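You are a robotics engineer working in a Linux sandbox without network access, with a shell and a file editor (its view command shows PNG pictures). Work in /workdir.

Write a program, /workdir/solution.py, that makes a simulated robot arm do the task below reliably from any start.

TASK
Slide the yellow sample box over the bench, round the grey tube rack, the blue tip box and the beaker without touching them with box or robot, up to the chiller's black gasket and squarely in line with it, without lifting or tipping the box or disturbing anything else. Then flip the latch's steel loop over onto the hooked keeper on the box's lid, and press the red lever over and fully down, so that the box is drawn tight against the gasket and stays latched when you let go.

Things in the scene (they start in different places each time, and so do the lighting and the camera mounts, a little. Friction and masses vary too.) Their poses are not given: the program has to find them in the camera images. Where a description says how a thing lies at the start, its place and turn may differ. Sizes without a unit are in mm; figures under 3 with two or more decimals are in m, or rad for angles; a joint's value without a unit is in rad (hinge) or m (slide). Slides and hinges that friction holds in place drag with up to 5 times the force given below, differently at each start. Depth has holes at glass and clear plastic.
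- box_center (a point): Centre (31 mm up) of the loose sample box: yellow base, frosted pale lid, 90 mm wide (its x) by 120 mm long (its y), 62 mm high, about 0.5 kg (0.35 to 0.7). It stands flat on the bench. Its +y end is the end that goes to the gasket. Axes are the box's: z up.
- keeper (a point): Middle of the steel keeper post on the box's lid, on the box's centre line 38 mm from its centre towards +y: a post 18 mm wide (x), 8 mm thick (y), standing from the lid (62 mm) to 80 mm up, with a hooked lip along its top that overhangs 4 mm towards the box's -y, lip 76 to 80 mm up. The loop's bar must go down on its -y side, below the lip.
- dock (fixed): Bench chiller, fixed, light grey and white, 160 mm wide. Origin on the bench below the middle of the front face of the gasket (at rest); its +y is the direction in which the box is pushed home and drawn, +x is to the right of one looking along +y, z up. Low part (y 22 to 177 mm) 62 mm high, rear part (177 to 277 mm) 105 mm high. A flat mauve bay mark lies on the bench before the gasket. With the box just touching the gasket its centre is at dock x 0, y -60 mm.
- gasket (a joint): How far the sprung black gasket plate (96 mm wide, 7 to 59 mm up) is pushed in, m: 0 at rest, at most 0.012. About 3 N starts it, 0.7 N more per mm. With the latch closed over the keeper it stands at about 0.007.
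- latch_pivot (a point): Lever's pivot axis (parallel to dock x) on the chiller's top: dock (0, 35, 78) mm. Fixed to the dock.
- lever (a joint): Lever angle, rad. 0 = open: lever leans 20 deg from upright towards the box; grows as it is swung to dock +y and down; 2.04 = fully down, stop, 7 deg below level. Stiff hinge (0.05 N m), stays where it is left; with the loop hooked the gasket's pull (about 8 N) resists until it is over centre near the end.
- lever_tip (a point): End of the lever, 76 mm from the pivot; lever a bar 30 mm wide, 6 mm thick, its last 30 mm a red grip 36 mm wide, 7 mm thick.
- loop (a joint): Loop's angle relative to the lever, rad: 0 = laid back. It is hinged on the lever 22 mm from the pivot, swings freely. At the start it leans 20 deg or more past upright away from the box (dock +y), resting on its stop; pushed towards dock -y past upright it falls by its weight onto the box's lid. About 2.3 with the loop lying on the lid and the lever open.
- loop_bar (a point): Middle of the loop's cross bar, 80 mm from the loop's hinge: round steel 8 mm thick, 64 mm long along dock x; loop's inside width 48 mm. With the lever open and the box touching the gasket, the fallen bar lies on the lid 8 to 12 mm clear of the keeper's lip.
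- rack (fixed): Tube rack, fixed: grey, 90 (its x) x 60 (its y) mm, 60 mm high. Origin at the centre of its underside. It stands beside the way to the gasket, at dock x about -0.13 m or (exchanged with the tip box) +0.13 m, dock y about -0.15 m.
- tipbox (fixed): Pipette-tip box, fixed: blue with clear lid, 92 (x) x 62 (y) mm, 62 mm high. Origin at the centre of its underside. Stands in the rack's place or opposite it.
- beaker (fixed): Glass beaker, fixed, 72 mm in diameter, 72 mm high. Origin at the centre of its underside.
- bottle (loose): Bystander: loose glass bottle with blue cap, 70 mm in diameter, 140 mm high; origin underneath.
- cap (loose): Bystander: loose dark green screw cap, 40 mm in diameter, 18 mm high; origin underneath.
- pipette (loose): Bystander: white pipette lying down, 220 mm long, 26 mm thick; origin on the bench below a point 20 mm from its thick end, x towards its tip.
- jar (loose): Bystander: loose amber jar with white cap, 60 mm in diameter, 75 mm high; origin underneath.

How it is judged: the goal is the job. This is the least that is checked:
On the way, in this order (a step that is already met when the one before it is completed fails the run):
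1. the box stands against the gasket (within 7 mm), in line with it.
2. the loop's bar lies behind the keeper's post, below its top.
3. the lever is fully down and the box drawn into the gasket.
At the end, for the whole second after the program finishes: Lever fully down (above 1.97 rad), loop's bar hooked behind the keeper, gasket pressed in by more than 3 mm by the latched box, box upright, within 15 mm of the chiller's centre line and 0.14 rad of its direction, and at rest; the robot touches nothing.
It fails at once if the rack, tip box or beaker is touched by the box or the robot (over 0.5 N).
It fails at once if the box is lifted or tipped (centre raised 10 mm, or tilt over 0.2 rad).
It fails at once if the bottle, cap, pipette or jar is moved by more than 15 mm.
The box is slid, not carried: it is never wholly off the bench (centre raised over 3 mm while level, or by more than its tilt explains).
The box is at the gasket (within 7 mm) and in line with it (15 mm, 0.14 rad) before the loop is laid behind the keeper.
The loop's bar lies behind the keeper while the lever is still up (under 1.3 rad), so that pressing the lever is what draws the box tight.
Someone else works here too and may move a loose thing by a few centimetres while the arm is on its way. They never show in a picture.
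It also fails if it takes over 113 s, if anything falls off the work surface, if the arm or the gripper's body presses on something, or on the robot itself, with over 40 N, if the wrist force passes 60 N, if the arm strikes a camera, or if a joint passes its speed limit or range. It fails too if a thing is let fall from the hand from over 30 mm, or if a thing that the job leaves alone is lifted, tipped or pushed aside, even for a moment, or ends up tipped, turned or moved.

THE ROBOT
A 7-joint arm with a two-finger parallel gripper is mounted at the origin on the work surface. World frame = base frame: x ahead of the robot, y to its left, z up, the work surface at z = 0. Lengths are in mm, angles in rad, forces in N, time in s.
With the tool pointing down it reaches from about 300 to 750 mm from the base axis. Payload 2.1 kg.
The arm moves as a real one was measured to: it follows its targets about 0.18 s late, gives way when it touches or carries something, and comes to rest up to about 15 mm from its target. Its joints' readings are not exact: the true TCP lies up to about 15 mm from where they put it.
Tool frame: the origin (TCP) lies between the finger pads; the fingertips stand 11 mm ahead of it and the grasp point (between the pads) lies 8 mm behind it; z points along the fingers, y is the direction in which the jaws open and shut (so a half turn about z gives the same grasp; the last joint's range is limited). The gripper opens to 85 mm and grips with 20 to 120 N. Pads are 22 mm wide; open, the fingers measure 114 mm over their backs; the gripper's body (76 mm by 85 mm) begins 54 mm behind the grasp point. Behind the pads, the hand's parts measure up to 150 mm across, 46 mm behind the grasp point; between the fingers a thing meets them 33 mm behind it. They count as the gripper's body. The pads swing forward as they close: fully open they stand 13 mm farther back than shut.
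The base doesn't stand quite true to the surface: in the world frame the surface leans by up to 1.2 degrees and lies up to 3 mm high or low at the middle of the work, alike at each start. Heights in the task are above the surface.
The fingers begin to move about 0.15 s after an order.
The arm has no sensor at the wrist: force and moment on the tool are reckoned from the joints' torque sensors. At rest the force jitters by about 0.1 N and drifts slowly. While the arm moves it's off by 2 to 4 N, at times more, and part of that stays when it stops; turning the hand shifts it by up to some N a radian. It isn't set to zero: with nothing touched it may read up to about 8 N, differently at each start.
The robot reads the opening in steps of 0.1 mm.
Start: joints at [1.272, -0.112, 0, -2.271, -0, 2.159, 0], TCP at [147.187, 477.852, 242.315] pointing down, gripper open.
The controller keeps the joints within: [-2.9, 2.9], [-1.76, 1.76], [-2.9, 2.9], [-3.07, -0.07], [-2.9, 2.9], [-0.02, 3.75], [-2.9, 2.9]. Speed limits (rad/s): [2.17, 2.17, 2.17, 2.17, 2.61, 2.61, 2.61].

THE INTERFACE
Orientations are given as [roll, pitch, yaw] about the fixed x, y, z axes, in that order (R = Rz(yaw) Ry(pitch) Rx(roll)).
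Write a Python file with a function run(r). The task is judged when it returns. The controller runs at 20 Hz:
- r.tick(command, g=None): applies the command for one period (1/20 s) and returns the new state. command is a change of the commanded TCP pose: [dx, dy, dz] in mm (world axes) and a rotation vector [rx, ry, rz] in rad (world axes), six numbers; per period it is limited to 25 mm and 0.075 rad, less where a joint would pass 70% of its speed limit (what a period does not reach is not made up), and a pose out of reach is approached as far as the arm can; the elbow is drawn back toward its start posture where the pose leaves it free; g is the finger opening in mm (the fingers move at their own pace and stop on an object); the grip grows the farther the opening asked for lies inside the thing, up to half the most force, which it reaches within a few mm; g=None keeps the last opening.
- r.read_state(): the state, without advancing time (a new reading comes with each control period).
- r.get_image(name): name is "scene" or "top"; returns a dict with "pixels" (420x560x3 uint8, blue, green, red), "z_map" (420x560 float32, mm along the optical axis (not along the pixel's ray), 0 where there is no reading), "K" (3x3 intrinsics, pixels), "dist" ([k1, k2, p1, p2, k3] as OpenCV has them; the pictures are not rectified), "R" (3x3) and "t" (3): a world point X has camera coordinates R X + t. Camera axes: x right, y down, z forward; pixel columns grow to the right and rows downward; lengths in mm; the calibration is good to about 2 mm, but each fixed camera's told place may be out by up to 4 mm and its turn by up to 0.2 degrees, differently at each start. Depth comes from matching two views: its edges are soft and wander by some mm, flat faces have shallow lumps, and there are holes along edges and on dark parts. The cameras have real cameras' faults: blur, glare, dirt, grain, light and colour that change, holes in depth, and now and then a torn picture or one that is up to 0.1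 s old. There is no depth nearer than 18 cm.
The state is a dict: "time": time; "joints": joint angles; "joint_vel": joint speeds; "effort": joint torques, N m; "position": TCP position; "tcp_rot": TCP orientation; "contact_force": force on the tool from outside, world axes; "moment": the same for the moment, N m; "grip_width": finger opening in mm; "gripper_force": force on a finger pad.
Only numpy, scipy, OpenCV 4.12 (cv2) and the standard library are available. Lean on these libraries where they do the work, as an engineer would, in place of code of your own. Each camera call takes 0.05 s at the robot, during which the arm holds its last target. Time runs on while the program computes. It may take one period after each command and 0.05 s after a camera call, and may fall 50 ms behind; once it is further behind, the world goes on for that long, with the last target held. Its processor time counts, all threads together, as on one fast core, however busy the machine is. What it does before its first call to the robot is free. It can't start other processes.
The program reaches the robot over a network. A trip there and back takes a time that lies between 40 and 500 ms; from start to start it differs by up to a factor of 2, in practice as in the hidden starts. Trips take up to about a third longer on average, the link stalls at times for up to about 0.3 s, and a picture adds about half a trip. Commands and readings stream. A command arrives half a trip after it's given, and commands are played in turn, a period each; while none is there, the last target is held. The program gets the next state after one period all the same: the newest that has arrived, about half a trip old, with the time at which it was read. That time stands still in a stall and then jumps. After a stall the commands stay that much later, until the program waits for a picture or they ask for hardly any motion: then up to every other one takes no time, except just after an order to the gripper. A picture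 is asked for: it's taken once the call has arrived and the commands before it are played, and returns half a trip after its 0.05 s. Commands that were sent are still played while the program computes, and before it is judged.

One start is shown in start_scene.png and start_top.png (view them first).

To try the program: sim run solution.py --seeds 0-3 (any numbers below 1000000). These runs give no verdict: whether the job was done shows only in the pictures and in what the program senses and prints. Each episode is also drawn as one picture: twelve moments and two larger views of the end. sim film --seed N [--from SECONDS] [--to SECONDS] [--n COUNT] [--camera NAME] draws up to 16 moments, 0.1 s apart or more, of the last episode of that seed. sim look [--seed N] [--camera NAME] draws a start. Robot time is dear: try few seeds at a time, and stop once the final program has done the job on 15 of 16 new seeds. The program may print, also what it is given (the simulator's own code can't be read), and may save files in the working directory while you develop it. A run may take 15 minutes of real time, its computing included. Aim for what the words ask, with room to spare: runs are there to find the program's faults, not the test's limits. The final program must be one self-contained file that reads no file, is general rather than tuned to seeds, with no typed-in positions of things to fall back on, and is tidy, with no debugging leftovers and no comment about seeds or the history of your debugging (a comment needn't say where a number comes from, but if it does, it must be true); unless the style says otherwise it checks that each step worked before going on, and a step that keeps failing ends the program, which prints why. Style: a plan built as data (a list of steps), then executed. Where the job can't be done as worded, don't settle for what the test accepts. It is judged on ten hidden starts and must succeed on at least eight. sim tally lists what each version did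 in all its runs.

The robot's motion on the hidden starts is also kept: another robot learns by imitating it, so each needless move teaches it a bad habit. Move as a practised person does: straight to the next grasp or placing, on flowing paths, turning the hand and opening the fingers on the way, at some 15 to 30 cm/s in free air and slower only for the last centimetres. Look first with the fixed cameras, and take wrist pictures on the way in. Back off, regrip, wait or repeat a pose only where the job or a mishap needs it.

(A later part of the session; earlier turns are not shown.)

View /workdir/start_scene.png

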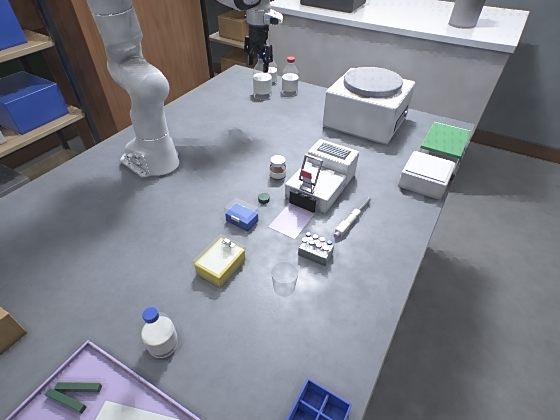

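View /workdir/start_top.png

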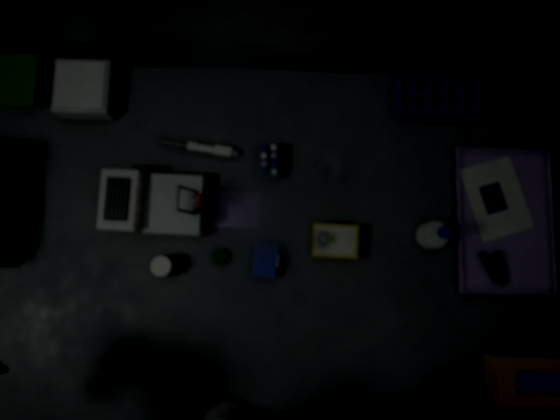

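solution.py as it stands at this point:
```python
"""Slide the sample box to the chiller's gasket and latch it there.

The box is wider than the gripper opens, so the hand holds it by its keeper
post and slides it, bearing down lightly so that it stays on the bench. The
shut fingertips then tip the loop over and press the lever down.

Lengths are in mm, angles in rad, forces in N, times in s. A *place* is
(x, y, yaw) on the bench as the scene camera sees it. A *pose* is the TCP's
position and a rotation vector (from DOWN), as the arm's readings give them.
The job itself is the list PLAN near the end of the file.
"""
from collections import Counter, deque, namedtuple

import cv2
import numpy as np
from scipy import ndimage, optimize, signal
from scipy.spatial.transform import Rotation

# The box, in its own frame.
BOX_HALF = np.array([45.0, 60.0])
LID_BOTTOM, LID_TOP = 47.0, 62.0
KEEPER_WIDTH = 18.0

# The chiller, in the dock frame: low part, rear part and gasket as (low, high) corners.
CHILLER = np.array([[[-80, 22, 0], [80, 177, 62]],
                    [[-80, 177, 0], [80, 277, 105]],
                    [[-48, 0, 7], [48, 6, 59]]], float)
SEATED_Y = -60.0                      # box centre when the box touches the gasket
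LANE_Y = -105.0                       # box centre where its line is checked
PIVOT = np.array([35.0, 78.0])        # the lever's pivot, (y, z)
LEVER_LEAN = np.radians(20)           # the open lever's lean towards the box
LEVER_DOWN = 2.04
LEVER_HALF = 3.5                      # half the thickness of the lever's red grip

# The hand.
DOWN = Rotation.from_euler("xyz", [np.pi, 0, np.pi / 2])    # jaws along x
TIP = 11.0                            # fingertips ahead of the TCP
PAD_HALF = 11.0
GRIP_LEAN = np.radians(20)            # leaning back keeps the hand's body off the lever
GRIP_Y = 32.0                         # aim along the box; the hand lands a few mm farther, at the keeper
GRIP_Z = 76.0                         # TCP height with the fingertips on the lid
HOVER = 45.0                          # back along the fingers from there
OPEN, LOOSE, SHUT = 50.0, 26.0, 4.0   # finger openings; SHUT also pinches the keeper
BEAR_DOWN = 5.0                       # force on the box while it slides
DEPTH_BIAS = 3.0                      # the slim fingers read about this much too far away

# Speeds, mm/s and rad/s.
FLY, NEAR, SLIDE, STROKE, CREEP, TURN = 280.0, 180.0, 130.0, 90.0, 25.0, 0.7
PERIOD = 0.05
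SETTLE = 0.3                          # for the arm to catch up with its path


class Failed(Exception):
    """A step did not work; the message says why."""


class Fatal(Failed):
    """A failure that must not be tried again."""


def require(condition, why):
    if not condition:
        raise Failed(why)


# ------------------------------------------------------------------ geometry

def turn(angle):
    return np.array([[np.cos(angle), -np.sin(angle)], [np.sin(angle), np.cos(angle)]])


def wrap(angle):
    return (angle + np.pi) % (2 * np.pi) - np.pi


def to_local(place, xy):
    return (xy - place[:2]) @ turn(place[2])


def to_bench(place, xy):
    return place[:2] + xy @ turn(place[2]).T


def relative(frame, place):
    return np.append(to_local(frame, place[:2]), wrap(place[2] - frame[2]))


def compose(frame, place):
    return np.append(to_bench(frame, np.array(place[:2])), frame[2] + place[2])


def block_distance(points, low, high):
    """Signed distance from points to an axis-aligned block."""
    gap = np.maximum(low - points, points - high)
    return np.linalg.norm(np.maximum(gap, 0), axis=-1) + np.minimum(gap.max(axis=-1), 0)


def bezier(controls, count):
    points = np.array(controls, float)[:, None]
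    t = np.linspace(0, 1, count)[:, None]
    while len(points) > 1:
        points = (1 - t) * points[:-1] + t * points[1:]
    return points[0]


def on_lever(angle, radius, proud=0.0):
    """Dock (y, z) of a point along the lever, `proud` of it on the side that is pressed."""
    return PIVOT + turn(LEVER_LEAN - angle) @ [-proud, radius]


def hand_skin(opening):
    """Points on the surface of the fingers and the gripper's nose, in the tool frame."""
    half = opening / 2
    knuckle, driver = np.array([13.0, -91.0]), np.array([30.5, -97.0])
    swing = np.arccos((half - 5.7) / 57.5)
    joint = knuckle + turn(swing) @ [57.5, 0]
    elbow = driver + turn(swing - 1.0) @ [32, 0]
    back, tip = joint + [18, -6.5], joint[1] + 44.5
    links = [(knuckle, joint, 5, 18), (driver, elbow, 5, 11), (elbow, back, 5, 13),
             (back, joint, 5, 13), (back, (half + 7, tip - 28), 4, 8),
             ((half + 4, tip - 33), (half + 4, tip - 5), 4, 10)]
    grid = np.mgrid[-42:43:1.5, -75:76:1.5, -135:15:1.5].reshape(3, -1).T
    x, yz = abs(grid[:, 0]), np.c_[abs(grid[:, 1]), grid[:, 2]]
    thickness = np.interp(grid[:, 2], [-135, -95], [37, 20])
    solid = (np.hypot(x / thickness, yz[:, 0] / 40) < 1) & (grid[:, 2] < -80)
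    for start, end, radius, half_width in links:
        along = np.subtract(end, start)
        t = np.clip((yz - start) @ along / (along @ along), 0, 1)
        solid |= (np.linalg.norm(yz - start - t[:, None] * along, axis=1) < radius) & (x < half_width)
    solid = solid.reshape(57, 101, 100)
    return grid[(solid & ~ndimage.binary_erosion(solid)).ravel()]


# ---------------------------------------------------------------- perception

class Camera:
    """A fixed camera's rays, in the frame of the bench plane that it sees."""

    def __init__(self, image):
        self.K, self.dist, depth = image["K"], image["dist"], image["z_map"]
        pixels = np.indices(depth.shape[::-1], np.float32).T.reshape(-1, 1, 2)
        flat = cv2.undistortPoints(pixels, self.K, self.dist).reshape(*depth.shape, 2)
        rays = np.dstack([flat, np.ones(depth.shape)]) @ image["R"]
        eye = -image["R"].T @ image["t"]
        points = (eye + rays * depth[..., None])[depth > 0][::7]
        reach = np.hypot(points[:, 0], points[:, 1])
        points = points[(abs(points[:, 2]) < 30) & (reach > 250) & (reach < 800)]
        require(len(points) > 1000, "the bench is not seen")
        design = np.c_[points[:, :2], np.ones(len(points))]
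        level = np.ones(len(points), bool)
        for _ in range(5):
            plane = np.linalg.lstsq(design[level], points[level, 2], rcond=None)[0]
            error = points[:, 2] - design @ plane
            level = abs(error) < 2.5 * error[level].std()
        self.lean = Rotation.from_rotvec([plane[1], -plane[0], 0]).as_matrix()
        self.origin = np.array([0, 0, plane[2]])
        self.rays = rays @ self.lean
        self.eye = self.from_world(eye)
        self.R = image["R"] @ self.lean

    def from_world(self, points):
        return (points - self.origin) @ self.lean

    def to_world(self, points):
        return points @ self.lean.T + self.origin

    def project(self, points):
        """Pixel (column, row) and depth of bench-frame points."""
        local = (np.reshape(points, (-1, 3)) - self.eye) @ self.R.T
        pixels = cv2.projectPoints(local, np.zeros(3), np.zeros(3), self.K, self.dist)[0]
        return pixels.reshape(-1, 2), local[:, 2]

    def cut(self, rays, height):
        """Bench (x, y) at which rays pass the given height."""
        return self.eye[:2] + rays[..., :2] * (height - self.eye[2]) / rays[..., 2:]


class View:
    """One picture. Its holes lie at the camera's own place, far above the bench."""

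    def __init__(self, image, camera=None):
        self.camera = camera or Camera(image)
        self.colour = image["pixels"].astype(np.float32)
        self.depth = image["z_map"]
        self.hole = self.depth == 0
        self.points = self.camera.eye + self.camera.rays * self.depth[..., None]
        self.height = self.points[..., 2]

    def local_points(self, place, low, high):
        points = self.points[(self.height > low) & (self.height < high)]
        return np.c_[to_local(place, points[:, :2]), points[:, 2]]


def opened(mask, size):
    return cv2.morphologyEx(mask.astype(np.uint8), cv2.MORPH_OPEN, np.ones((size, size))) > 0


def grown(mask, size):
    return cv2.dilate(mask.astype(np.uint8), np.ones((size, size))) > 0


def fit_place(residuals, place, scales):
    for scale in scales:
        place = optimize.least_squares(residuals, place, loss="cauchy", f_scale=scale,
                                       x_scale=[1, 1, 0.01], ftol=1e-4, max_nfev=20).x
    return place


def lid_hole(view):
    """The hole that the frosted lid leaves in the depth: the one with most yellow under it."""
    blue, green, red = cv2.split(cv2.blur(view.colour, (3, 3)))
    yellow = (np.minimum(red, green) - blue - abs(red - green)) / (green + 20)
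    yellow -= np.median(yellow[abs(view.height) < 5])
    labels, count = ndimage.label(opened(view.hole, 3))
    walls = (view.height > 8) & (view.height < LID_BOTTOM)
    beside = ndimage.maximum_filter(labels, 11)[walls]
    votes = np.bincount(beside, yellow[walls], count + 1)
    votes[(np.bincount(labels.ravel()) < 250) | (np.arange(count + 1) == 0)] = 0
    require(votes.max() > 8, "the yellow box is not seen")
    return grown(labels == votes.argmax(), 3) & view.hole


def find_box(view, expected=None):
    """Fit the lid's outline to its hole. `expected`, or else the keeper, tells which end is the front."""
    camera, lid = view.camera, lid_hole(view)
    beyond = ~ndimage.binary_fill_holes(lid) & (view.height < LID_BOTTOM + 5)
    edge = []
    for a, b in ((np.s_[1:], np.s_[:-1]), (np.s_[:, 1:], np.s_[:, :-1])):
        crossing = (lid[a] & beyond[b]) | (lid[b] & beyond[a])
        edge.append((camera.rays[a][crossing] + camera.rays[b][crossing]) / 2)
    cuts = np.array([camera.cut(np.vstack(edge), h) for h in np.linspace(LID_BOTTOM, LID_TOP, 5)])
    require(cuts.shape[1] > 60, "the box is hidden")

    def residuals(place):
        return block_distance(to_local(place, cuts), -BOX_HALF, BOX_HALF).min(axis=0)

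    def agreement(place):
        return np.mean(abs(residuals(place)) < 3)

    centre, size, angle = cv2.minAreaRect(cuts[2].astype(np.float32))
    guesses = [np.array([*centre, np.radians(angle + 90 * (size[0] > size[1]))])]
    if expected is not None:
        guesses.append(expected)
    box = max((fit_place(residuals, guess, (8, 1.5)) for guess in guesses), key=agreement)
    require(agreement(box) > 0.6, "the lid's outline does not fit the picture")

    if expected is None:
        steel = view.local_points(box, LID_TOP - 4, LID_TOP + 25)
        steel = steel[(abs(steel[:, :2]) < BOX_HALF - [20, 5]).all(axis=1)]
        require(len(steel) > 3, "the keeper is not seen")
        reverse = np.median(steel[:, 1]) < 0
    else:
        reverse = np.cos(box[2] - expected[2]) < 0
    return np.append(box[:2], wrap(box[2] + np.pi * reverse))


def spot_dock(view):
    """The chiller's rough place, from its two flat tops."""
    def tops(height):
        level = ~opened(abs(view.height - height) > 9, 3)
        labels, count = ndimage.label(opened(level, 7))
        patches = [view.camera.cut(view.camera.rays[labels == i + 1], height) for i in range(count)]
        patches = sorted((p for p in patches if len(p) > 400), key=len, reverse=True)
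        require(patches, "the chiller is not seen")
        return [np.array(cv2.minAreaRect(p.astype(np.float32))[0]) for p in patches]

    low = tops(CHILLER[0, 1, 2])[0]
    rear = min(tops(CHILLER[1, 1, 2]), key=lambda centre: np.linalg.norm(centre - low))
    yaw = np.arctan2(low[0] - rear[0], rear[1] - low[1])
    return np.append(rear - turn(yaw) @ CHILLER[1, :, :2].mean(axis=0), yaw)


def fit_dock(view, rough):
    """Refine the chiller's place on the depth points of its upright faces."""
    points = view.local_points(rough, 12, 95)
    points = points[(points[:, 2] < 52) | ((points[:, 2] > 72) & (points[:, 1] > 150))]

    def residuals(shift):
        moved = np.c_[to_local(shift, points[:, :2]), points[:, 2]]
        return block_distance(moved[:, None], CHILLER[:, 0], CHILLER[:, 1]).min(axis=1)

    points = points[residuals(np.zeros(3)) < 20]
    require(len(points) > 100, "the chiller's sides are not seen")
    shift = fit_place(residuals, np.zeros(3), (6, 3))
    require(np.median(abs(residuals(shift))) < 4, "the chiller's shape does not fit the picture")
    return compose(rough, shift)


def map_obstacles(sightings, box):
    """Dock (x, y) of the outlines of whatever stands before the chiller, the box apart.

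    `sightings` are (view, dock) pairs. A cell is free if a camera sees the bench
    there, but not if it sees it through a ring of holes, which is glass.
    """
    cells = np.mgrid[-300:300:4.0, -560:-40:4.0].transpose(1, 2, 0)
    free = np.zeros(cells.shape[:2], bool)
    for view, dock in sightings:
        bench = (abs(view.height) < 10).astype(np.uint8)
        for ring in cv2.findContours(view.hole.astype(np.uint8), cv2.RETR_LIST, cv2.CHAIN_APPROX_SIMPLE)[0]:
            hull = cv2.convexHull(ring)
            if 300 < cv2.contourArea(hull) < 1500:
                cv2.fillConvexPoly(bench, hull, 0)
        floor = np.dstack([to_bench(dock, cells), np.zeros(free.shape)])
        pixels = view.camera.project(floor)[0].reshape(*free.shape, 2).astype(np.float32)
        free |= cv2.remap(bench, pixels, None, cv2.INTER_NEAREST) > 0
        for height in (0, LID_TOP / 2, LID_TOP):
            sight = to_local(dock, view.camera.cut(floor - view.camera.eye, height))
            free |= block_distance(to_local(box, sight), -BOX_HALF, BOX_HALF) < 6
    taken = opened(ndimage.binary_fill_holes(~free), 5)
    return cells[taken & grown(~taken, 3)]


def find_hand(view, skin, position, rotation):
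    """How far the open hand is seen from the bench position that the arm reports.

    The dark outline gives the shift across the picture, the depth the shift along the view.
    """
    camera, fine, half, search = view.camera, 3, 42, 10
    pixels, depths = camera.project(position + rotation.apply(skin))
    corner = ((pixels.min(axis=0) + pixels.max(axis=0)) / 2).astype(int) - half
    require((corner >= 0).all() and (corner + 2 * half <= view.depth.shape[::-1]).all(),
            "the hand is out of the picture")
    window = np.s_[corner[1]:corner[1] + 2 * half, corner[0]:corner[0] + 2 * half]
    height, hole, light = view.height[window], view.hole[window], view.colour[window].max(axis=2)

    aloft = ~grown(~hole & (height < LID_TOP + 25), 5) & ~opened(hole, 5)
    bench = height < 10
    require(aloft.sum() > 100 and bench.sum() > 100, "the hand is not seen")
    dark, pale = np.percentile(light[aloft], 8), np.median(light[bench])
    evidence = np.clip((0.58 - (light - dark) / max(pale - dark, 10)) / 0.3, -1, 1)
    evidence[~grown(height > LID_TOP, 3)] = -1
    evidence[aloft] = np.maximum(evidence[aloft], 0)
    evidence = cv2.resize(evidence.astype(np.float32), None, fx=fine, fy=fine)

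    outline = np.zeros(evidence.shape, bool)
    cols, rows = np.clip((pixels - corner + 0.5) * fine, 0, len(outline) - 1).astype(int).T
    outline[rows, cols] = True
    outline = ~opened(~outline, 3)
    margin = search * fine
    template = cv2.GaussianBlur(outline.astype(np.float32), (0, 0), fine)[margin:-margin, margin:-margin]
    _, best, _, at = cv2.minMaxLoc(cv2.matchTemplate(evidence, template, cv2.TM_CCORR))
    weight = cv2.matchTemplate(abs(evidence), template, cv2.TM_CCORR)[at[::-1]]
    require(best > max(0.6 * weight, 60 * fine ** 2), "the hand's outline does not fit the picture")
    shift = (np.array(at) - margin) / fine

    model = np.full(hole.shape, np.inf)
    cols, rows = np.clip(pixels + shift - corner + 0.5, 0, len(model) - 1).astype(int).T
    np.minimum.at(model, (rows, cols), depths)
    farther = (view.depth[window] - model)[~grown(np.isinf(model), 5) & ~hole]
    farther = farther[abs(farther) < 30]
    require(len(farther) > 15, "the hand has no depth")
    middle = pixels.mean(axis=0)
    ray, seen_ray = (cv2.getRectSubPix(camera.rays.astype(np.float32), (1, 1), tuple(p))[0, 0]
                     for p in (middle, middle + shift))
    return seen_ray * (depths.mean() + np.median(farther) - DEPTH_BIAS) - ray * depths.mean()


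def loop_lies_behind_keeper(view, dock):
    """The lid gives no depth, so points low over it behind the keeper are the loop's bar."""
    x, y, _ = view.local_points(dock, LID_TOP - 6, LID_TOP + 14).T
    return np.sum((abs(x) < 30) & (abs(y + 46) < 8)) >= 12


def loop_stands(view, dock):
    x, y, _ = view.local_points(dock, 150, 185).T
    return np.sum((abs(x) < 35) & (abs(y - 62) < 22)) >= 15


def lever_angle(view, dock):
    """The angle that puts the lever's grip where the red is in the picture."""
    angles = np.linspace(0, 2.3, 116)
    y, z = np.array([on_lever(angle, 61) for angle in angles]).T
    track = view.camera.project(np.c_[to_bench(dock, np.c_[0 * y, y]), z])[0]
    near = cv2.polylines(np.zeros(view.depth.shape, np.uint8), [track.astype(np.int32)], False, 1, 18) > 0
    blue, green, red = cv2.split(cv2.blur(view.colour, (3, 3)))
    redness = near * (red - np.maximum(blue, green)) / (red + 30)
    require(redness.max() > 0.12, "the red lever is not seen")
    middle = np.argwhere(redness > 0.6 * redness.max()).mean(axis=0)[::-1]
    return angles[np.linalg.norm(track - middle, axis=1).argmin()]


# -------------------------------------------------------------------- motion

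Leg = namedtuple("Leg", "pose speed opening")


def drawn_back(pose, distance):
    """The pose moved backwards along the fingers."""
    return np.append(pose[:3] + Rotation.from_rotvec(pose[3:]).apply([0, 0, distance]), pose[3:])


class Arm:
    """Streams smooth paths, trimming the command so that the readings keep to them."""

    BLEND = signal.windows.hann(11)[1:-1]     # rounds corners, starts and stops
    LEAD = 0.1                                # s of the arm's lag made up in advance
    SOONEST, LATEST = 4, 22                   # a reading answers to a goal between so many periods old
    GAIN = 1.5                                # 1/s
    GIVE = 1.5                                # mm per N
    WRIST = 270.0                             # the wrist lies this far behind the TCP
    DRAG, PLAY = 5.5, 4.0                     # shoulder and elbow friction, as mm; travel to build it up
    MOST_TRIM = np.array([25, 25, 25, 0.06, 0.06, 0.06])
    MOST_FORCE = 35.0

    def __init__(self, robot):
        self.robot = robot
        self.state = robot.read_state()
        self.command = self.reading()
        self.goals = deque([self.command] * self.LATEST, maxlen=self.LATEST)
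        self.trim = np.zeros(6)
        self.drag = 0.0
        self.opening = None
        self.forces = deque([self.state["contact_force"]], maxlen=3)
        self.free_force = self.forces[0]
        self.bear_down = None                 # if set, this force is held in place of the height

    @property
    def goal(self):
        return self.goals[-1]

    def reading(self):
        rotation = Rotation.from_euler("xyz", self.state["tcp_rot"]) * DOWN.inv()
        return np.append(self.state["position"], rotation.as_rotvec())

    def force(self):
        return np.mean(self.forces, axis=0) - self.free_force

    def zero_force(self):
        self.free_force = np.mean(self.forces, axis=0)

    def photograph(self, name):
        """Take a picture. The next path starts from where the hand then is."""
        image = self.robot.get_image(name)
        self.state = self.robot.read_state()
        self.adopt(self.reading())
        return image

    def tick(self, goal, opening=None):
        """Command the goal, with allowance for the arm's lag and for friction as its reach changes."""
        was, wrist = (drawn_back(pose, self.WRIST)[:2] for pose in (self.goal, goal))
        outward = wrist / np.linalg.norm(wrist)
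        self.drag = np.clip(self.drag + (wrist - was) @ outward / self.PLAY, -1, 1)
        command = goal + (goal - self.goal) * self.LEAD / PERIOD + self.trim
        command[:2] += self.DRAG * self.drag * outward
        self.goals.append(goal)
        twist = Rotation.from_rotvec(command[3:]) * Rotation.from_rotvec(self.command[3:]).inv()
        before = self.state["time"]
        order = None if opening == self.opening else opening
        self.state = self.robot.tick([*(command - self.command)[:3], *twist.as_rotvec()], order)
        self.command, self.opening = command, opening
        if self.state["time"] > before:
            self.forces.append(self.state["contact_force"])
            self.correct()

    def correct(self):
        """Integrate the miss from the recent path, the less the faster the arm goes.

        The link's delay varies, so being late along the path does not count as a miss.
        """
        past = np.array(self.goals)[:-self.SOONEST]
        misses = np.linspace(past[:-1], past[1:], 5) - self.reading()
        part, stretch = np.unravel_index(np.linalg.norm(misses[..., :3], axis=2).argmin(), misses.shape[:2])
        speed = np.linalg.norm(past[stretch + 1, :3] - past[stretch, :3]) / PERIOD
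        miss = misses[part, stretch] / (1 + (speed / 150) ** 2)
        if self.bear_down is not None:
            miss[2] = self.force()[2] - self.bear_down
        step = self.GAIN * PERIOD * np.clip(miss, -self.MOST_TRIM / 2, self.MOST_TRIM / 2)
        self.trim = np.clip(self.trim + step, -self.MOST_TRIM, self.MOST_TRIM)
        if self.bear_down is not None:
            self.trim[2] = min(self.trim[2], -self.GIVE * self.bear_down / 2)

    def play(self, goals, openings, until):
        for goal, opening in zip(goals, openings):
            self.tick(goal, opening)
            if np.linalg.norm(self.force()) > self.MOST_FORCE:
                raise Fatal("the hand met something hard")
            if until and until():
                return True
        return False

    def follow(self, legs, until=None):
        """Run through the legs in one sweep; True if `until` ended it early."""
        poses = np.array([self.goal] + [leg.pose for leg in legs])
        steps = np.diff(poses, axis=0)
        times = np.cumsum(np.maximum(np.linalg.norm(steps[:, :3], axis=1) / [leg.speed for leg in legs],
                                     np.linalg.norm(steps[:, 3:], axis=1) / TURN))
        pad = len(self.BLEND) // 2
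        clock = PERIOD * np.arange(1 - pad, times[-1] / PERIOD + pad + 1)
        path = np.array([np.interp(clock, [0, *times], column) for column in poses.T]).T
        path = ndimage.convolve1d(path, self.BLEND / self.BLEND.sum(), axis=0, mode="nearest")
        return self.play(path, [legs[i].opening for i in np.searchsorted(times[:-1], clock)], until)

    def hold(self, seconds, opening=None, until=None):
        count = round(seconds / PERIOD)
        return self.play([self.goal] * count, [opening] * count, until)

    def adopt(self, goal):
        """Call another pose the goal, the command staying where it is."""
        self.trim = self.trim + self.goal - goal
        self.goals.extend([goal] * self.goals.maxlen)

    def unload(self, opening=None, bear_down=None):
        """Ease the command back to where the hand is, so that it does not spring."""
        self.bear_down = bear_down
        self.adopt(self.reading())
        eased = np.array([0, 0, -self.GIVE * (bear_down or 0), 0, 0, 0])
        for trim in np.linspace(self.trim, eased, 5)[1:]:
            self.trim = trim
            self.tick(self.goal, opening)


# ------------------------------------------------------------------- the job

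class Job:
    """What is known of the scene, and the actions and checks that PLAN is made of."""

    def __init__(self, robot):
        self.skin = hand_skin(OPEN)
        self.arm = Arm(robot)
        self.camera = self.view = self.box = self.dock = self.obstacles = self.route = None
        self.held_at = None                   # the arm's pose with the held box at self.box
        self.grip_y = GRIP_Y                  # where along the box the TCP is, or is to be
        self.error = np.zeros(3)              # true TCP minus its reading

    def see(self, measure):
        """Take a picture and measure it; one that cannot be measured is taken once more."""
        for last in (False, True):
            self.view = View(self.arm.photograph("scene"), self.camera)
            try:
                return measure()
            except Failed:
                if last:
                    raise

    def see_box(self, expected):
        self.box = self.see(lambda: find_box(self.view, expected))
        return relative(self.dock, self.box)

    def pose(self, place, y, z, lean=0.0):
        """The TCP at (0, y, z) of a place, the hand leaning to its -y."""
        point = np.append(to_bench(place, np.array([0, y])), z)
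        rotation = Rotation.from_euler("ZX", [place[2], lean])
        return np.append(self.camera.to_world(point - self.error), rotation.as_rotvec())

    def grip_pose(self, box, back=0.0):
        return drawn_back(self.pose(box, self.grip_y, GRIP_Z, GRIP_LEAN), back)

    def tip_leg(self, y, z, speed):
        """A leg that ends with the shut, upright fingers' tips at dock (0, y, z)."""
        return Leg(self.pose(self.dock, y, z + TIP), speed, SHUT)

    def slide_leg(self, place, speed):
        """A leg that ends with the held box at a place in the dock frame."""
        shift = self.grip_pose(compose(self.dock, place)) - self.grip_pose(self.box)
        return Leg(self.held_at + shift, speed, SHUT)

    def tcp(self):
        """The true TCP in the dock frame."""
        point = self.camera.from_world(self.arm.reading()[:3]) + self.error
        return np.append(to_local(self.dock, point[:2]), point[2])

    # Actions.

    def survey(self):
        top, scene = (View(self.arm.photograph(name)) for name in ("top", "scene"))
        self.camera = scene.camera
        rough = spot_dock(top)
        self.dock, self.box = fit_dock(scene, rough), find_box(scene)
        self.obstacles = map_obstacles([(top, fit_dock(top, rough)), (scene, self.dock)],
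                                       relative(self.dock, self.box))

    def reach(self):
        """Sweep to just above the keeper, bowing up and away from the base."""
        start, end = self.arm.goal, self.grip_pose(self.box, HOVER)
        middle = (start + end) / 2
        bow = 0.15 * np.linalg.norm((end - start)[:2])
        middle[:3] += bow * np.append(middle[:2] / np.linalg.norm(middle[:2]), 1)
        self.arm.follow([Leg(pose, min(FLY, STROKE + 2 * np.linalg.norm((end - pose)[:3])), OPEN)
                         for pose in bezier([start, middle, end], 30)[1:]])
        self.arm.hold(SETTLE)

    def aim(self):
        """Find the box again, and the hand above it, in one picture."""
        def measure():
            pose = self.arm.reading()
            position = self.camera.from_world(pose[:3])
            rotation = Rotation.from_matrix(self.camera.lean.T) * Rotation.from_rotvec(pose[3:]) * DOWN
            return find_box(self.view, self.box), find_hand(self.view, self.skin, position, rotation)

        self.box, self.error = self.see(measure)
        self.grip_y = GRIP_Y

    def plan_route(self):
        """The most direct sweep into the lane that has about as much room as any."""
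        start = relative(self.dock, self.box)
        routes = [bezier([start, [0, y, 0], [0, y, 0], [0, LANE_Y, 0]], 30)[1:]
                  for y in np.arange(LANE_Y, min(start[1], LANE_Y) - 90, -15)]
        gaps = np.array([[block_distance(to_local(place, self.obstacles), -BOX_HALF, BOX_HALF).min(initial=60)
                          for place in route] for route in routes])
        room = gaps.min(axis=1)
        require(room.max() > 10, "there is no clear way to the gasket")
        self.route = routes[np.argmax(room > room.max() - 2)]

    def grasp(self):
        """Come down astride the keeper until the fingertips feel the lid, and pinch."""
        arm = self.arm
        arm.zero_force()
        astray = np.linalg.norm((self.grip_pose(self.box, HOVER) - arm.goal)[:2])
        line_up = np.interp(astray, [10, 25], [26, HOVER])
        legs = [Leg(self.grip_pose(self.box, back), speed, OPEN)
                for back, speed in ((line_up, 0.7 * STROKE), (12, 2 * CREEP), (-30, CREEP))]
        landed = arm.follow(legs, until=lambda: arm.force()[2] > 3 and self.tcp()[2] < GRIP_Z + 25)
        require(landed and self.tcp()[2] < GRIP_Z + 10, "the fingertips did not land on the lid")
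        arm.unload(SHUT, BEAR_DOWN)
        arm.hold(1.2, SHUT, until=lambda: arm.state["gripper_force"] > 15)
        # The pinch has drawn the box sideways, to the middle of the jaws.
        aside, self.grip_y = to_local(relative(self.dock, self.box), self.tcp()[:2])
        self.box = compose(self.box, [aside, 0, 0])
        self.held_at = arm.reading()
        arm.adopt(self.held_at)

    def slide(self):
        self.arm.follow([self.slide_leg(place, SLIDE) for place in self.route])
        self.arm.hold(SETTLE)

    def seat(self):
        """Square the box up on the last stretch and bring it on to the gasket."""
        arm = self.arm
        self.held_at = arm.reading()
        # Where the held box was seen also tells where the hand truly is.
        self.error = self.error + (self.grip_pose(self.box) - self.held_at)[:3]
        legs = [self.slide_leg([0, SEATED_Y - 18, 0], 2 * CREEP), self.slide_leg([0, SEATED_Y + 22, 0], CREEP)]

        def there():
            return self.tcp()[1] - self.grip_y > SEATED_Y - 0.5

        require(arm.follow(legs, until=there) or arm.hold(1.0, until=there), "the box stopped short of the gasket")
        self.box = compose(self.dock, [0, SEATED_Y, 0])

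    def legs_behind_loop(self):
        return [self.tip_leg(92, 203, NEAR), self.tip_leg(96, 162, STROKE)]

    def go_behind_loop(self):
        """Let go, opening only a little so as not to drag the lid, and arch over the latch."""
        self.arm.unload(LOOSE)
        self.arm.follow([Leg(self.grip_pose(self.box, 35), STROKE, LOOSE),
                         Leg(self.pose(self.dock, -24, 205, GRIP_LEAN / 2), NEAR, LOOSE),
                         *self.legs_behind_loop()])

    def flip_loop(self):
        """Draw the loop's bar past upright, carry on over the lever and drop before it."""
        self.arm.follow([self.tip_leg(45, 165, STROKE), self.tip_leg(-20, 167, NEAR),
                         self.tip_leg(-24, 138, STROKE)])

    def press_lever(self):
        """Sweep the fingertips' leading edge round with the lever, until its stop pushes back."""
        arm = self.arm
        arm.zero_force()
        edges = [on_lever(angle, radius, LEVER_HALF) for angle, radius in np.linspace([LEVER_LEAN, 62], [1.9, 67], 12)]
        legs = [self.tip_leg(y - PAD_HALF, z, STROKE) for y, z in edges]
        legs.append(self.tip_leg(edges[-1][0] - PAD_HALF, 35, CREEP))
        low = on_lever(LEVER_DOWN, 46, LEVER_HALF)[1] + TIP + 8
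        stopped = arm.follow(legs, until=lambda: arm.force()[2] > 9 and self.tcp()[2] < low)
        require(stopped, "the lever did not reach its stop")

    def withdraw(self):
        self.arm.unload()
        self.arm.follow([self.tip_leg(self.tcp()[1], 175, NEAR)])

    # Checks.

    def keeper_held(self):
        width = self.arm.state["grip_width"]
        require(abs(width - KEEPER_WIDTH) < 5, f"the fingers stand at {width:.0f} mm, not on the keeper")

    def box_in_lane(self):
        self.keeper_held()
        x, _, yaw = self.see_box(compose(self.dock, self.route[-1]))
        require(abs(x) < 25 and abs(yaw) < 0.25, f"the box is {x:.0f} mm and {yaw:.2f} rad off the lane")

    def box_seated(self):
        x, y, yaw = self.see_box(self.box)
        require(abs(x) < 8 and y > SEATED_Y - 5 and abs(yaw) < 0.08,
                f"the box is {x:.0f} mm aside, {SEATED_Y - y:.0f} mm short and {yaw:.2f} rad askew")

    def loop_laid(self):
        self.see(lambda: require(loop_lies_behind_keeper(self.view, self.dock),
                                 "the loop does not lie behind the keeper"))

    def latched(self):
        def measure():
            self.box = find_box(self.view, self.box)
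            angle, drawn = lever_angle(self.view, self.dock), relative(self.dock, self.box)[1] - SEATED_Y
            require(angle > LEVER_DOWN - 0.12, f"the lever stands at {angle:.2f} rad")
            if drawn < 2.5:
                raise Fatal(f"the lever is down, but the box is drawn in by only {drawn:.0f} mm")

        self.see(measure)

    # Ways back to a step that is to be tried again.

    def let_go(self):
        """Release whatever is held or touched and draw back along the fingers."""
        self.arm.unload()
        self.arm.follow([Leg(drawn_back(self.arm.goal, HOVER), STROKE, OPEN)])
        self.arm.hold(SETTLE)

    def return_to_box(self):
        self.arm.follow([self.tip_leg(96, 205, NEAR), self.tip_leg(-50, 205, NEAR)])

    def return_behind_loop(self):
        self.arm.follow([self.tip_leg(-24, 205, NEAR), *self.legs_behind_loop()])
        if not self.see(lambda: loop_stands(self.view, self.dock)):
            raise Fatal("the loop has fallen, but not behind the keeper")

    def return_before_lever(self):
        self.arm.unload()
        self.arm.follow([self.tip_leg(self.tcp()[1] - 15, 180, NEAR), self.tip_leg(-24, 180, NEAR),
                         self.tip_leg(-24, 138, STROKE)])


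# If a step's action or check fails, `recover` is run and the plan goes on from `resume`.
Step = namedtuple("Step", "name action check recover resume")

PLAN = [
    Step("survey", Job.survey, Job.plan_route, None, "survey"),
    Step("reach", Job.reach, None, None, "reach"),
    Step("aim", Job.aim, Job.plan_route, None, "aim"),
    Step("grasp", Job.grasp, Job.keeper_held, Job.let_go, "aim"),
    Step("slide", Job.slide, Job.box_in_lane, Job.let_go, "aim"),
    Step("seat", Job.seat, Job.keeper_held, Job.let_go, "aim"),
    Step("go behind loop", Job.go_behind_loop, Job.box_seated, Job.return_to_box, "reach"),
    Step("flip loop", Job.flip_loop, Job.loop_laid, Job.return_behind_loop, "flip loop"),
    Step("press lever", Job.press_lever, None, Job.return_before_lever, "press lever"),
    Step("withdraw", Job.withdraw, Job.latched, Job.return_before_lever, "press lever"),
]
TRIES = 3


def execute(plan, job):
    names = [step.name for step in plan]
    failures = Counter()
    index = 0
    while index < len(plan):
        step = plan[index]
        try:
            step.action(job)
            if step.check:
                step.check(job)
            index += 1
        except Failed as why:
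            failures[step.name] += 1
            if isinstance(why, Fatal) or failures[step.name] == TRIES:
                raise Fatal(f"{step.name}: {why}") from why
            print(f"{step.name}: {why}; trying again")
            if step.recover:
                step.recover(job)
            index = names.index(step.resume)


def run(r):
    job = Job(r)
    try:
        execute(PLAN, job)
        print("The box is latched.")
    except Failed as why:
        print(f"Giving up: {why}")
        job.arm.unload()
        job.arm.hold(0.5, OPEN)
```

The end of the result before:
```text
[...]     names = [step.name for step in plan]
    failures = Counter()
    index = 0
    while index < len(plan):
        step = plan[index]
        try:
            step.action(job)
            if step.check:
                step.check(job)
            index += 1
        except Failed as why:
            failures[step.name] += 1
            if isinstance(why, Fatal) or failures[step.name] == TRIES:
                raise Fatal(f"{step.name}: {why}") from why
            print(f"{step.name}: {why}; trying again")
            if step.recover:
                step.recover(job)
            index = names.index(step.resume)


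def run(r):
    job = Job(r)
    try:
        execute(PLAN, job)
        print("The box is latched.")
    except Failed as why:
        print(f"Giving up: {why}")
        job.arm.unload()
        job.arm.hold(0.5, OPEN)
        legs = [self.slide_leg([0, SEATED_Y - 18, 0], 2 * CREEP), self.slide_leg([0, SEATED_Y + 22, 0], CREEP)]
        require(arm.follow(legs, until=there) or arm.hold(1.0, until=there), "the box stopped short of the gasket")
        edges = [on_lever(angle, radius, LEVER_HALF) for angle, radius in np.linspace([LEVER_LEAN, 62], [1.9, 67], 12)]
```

```bash
cd /workdir; python3 - <<'E'
s=open('solution.py').read()
def rep(a,b):
    global s
    assert s.count(a)==1,(s.count(a),a)
    s=s.replace(a,b)
rep("# The hand.\n","""# Fingertip stations round the latch, dock (y, z).
BEHIND_LOOP = (96.0, 163.0)           # below the standing loop's bar
PAST_LEVER = (-20.0, 167.0)           # still below the bar's arc, above the open lever
BEFORE_LEVER = (-24.0, 138.0)
OVER_LOOP = 203.0                     # a height that clears the whole latch

# The hand.
""")
rep('''    """Points on the surface of the fingers and the gripper's nose, in the tool frame."""''','''    """Points on the surface of the fingers and the gripper's nose, in the tool frame.

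    Each finger is a linkage in the (y, z) plane; a link is (start, end, radius, half width in x).
    """''')
rep("    grid = np.mgrid[-42:43:1.5, -75:76:1.5, -135:15:1.5].reshape(3, -1).T\n","    block = np.mgrid[-42:43:1.5, -75:76:1.5, -135:15:1.5]\n    grid = block.reshape(3, -1).T\n")
rep("solid.reshape(57, 101, 100)","solid.reshape(block.shape[1:])")
rep("""        order = None if opening == self.opening else opening
""","""        order = None if opening == self.opening else opening
        if order is not None:
            self.opening = order
""")
rep("self.command, self.opening = command, opening","self.command = command")
rep("""        landed = arm.follow(legs, until=lambda: arm.force()[2] > 3 and self.tcp()[2] < GRIP_Z + 25)
        require(landed and self.tcp()[2] < GRIP_Z + 10, "the fingertips did not land on the lid")
""","""
        def low():
            return self.tcp()[2] < GRIP_Z + 9

        stopped = arm.follow(legs, until=lambda: arm.force()[2] > (3 if low() else 8))
        require(stopped and low(), "the fingertips did not land on the lid")
""")
rep("""        legs = [self.slide_leg([0, SEATED_Y - 18, 0], 2 * CREEP), self.slide_leg([0, SEATED_Y + 22, 0], CREEP)]
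""","""        # The arm gives way, so the path runs past the gasket and is cut short on arrival.
        legs = [self.slide_leg([0, SEATED_Y - 18, 0], 2 * CREEP),
                self.slide_leg([0, SEATED_Y + 22, 0], CREEP)]
""")
rep("""        require(arm.follow(legs, until=there) or arm.hold(1.0, until=there), "the box stopped short of the gasket")
""","""        arrived = arm.follow(legs, until=there) or arm.hold(1.0, until=there)
        require(arrived, "the box stopped short of the gasket")
""")
rep("[self.tip_leg(92, 203, NEAR), self.tip_leg(96, 162, STROKE)]","[self.tip_leg(BEHIND_LOOP[0] - 4, OVER_LOOP, NEAR), self.tip_leg(*BEHIND_LOOP, STROKE)]")
rep("self.pose(self.dock, -24, 205, GRIP_LEAN / 2)","self.pose(self.dock, BEFORE_LEVER[0], OVER_LOOP, GRIP_LEAN / 2)")
rep("""[self.tip_leg(45, 165, STROKE), self.tip_leg(-20, 167, NEAR),
                         self.tip_leg(-24, 138, STROKE)]""","""[self.tip_leg(PIVOT[0] + PAD_HALF, PAST_LEVER[1], STROKE),
                         self.tip_leg(*PAST_LEVER, NEAR), self.tip_leg(*BEFORE_LEVER, STROKE)]""")
rep("""        edges = [on_lever(angle, radius, LEVER_HALF) for angle, radius in np.linspace([LEVER_LEAN, 62], [1.9, 67], 12)]
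""","""        edges = [on_lever(angle, radius, LEVER_HALF)
                 for angle, radius in np.linspace([LEVER_LEAN, 62], [1.9, 67], 12)]
""")
rep("[self.tip_leg(96, 205, NEAR), self.tip_leg(-50, 205, NEAR)]","[self.tip_leg(y, OVER_LOOP, NEAR) for y in (BEHIND_LOOP[0], SEATED_Y)]")
rep("self.tip_leg(-24, 205, NEAR), *","self.tip_leg(BEFORE_LEVER[0], OVER_LOOP, NEAR), *")
rep("""[self.tip_leg(self.tcp()[1] - 15, 180, NEAR), self.tip_leg(-24, 180, NEAR),
                         self.tip_leg(-24, 138, STROKE)]""","""[self.tip_leg(self.tcp()[1] - 15, PAST_LEVER[1] + 10, NEAR),
                         self.tip_leg(*PAST_LEVER, NEAR), self.tip_leg(*BEFORE_LEVER, STROKE)]""")
rep("self.tip_leg(self.tcp()[1], 175, NEAR)","self.tip_leg(self.tcp()[1], PAST_LEVER[1], NEAR)")
rep("""            angle, drawn = lever_angle(self.view, self.dock), relative(self.dock, self.box)[1] - SEATED_Y
""","""            x, y, yaw = relative(self.dock, self.box)
            angle, drawn = lever_angle(self.view, self.dock), y - SEATED_Y
""")
rep("""drawn in by only {drawn:.0f} mm")
""","""drawn in by only {drawn:.0f} mm")
            print(f"Latched: lever at {angle:.2f} rad, box drawn in {drawn:.1f} mm, "
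                  f"{x:.1f} mm aside and {yaw:.2f} rad askew.")
""")
rep("""        print("The box is latched.")\n""","")
open('solution.py','w').write(s)
E
awk 'length>110' solution.py; sim run rec.py --seeds 30-33 | tee o.txt; python3 audit.py $(grep saved o.txt | awk '{print "data/run_"$2".pkl"}')
```

```text
seed 30: ran (24.13 s, 0.21 s of it while the program computed)
  peaks (forces smoothed over 0.04 s; joint_speed as a share of its limit): {'wrist_N': 20.07, 'joint_speed': 0.49}
  printed:
      4.9 reach           box [ -74.71 -329.5    -0.18] tcp [ -68.8 -312.6  114.4] err [0. 0. 0.] F [-1.5  0.7 -0.2] w 50.0
      5.3 aim             box [ -75.06 -329.47   -0.19] tcp [ -65.  -303.8  106.8] err [ 1.3  7.6 -4.7] F [-1.5  0.7 -0.2] w 50.0
      7.8 grasp           box [ -74.26 -329.62   -0.19] tcp [ -67.1 -291.8   78.3] err [ 1.3  7.6 -4.7] F [ 2.6 -0.9  8.6] w 16.1
     10.7 box_in_lane     box [  -7.67 -105.17    0.04] tcp [ -1.5 -67.1  79.2] err [ 1.3  7.6 -4.7] F [ 1.4 -1.6  6. ] w 16.1
     12.8 seat            box [  0. -60.   0.] tcp [ -1.8 -21.5  76.4] err [-6.3  7.7 -7.9] F [-0.9 -2.7  5. ] w 16.1
     15.9 box_seated      box [  0.19 -61.33   0.01] tcp [ -1.1  94.5 168.5] err [-6.3  7.7 -7.9] F [-0.  -0.6  0.4] w 4.0
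     17.9 loop_laid       box [  0.19 -61.33   0.01] tcp [ -7.8 -29.1 150.6] err [-6.3  7.7 -7.9] F [ 0.9 -1.1  0.7] w 4.0
     21.1 press_lever     box [  0.19 -61.33   0.01] tcp [ 6.5 93.5 89.4] err [-6.3  7.7 -7.9] F [-0.1  0.2  9.7] w 4.0
    Latched: lever at 2.04 rad, box drawn in 5.4 mm, -0.2 mm aside and 0.01 rad askew.
    lever 2.0399999999999996
     22.7 latched         box [ -0.18 -54.64   0.01] tcp [  0.3  92.6 180.4] err [-6.3  7.7 -7.9] F [-0.3  0.5 -2. ] w 4.0
    saved 97852
seed 31: ran (26.03 s, 0.23 s of it while the program computed)
  peaks (forces smoothed over 0.04 s; joint_speed as a share of its limit): {'wrist_N': 18.54, 'joint_speed': 0.52}
  printed:
      5.3 reach           box [ -90.06 -377.37   -0.17] tcp [ -84.8 -360.2  114.2] err [0. 0. 0.] F [-0.2 -1.6  0.4] w 50.0
      5.9 aim             box [ -89.85 -377.29   -0.18] tcp [ -84.3 -355.7  108.2] err [-1.8  5.3 -2.7] F [-0.2 -1.6  0.4] w 50.0
      8.6 grasp           box [ -89.07 -377.44   -0.18] tcp [ -82.2 -340.1   74.8] err [-1.8  5.3 -2.7] F [-1.3 -0.3  8.4] w 16.2
     12.2 box_in_lane     box [  -4.49 -109.93    0.04] tcp [  1.6 -69.8  74.9] err [-1.8  5.3 -2.7] F [-0.7 -2.2  7.1] w 16.1
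     14.6 seat            box [ -0. -60.   0.] tcp [ -1.2 -22.4  76.2] err [-9.4  2.8 -1.7] F [-2.1 -2.   5.3] w 16.1
     17.8 box_seated      box [ -1.71 -62.29  -0.01] tcp [ -0.4  95.2 168.8] err [-9.4  2.8 -1.7] F [-1.6  2.3  0.1] w 4.0
     19.9 loop_laid       box [ -1.71 -62.29  -0.01] tcp [ -7.7 -29.5 150.9] err [-9.4  2.8 -1.7] F [-0.3  0.6 -0. ] w 4.0
     22.9 press_lever     box [ -1.71 -62.29  -0.01] tcp [ 6.  92.1 89. ] err [-9.4  2.8 -1.7] F [-2.7 -1.2  9. ] w 4.0
    Latched: lever at 2.02 rad, box drawn in 5.4 mm, -1.8 mm aside and -0.01 rad askew.
    lever 2.0199999999999996
     24.6 latched         box [ -1.84 -54.64  -0.01] tcp [ -1.4  90.8 180.1] err [-9.4  2.8 -1.7] F [-0.2  1.6 -1.7] w 4.0
    saved 138270
seed 32: ran (25.86 s, 0.21 s of it while the program computed)
  peaks (forces smoothed over 0.04 s; joint_speed as a share of its limit): {'wrist_N': 23.43, 'joint_speed': 0.53}
  printed:
      4.7 reach           box [ -85.34 -322.47    0.09] tcp [ -87.7 -307.6  116.4] err [0. 0. 0.] F [-0.4 -0.9 -1.3] w 50.0
      5.2 aim             box [ -85.34 -322.62    0.09] tcp [ -89.5 -300.   112.1] err [-6.5  2.6 -1.1] F [-0.4 -0.9 -1.3] w 50.0
      8.1 grasp           box [ -84.69 -322.56    0.09] tcp [ -88.  -287.4   78.2] err [-6.5  2.6 -1.1] F [ 0.6 -1.5  9.8] w 16.1
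     11.5 box_in_lane     box [  -3.33 -111.76    0.02] tcp [  0.8 -72.6  80.3] err [-6.5  2.6 -1.1] F [-0.1 -3.6  8.6] w 16.1
     14.0 seat            box [  0. -60.   0.] tcp [ -3.2 -25.   76.6] err [-11.4  -1.2  -5.4] F [-4.2 -6.3  6.1] w 16.1
     17.2 box_seated      box [ -1.81 -62.09  -0.  ] tcp [ -2.6  93.7 169.6] err [-11.4  -1.2  -5.4] F [0.7 1.3 2.1] w 4.0
     19.4 loop_laid       box [ -1.81 -62.09  -0.  ] tcp [ -6.2 -30.7 150.3] err [-11.4  -1.2  -5.4] F [ 0.7 -1.3  2.7] w 4.0
     22.6 press_lever     box [ -1.81 -62.09  -0.  ] tcp [ 3.5 89.  89.3] err [-11.4  -1.2  -5.4] F [-2.6 -3.5  9.1] w 4.0
    Latched: lever at 2.02 rad, box drawn in 5.5 mm, -0.9 mm aside and -0.00 rad askew.
    lever 2.0199999999999996
     24.4 latched         box [ -0.95 -54.48  -0.  ] tcp [  1.6  88.1 179.6] err [-11.4  -1.2  -5.4] F [-0.7  1.  -2.8] w 4.0
    saved 96389
seed 33: ran (24.47 s, 0.22 s of it while the program computed)
  peaks (forces smoothed over 0.04 s; joint_speed as a share of its limit): {'wrist_N': 18.89, 'joint_speed': 0.52}
  printed:
      4.6 reach           box [ -87.71 -358.12    0.02] tcp [ -87.7 -342.4  115.5] err [0. 0. 0.] F [-0.6 -1.2  0.3] w 50.0
      5.1 aim             box [ -87.88 -358.6     0.03] tcp [ -86.8 -333.8  112.6] err [-3.1  4.4 -0.1] F [-0.6 -1.2  0.3] w 50.0
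      7.6 grasp           box [ -88.15 -358.61    0.03] tcp [ -89.4 -323.    79.8] err [-3.1  4.4 -0.1] F [-1.6 -2.7 12.1] w 17.0
     10.9 box_in_lane     box [  -2.28 -109.17    0.02] tcp [  0.8 -70.8  81.3] err [-3.1  4.4 -0.1] F [ 0.9 -1.8  4.8] w 16.1
     13.2 seat            box [ -0. -60.   0.] tcp [ -0.  -23.7  76.2] err [-7.1  1.9 -5.5] F [ 0.4 -2.8  5.3] w 16.1
     16.3 box_seated      box [  0.25 -60.44  -0.  ] tcp [ -1.   93.6 169.1] err [-7.1  1.9 -5.5] F [-0.3  0.4  0.1] w 4.0
     18.4 loop_laid       box [  0.25 -60.44  -0.  ] tcp [ -6.5 -30.1 150.3] err [-7.1  1.9 -5.5] F [0.4 0.4 0.7] w 4.0
     21.5 press_lever     box [  0.25 -60.44  -0.  ] tcp [ 4.  92.6 88.7] err [-7.1  1.9 -5.5] F [-1.3 -1.9  9.4] w 4.0
    Latched: lever at 2.02 rad, box drawn in 6.5 mm, 0.6 mm aside and 0.02 rad askew.
    lever 2.0199999999999996
     23.1 latched         box [  0.62 -53.55   0.02] tcp [  1.9  92.3 179.8] err [-7.1  1.9 -5.5] F [ 0.4 -0.1 -2. ] w 4.0
    saved 110239
seed 30 drawn, picture: /workdir/pics/film_42_30.png
seed 31 drawn, picture: /workdir/pics/film_42_31.png
seed 32 drawn, picture: /workdir/pics/film_42_32.png
seed 33 drawn, picture: /workdir/pics/film_42_33.png
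4 run
97852   room 34 dz -0.0..1.3 Fz 2.4..8.7 bar 17 lever 15 tipz@bar 160 pressx 8 changed []
138270  room 33 dz -0.0..0.3 Fz 0.7..8.1 bar 18 lever 15 tipz@bar 160 pressx 8 changed []
96389   room 34 dz 0.0..2.7 Fz 1.8..9.1 bar 20 lever 13 tipz@bar 159 pressx 7 changed []
110239  room 33 dz -0.0..1.7 Fz -0.1..7.1 bar 16 lever 13 tipz@bar 159 pressx 8 changed []
```

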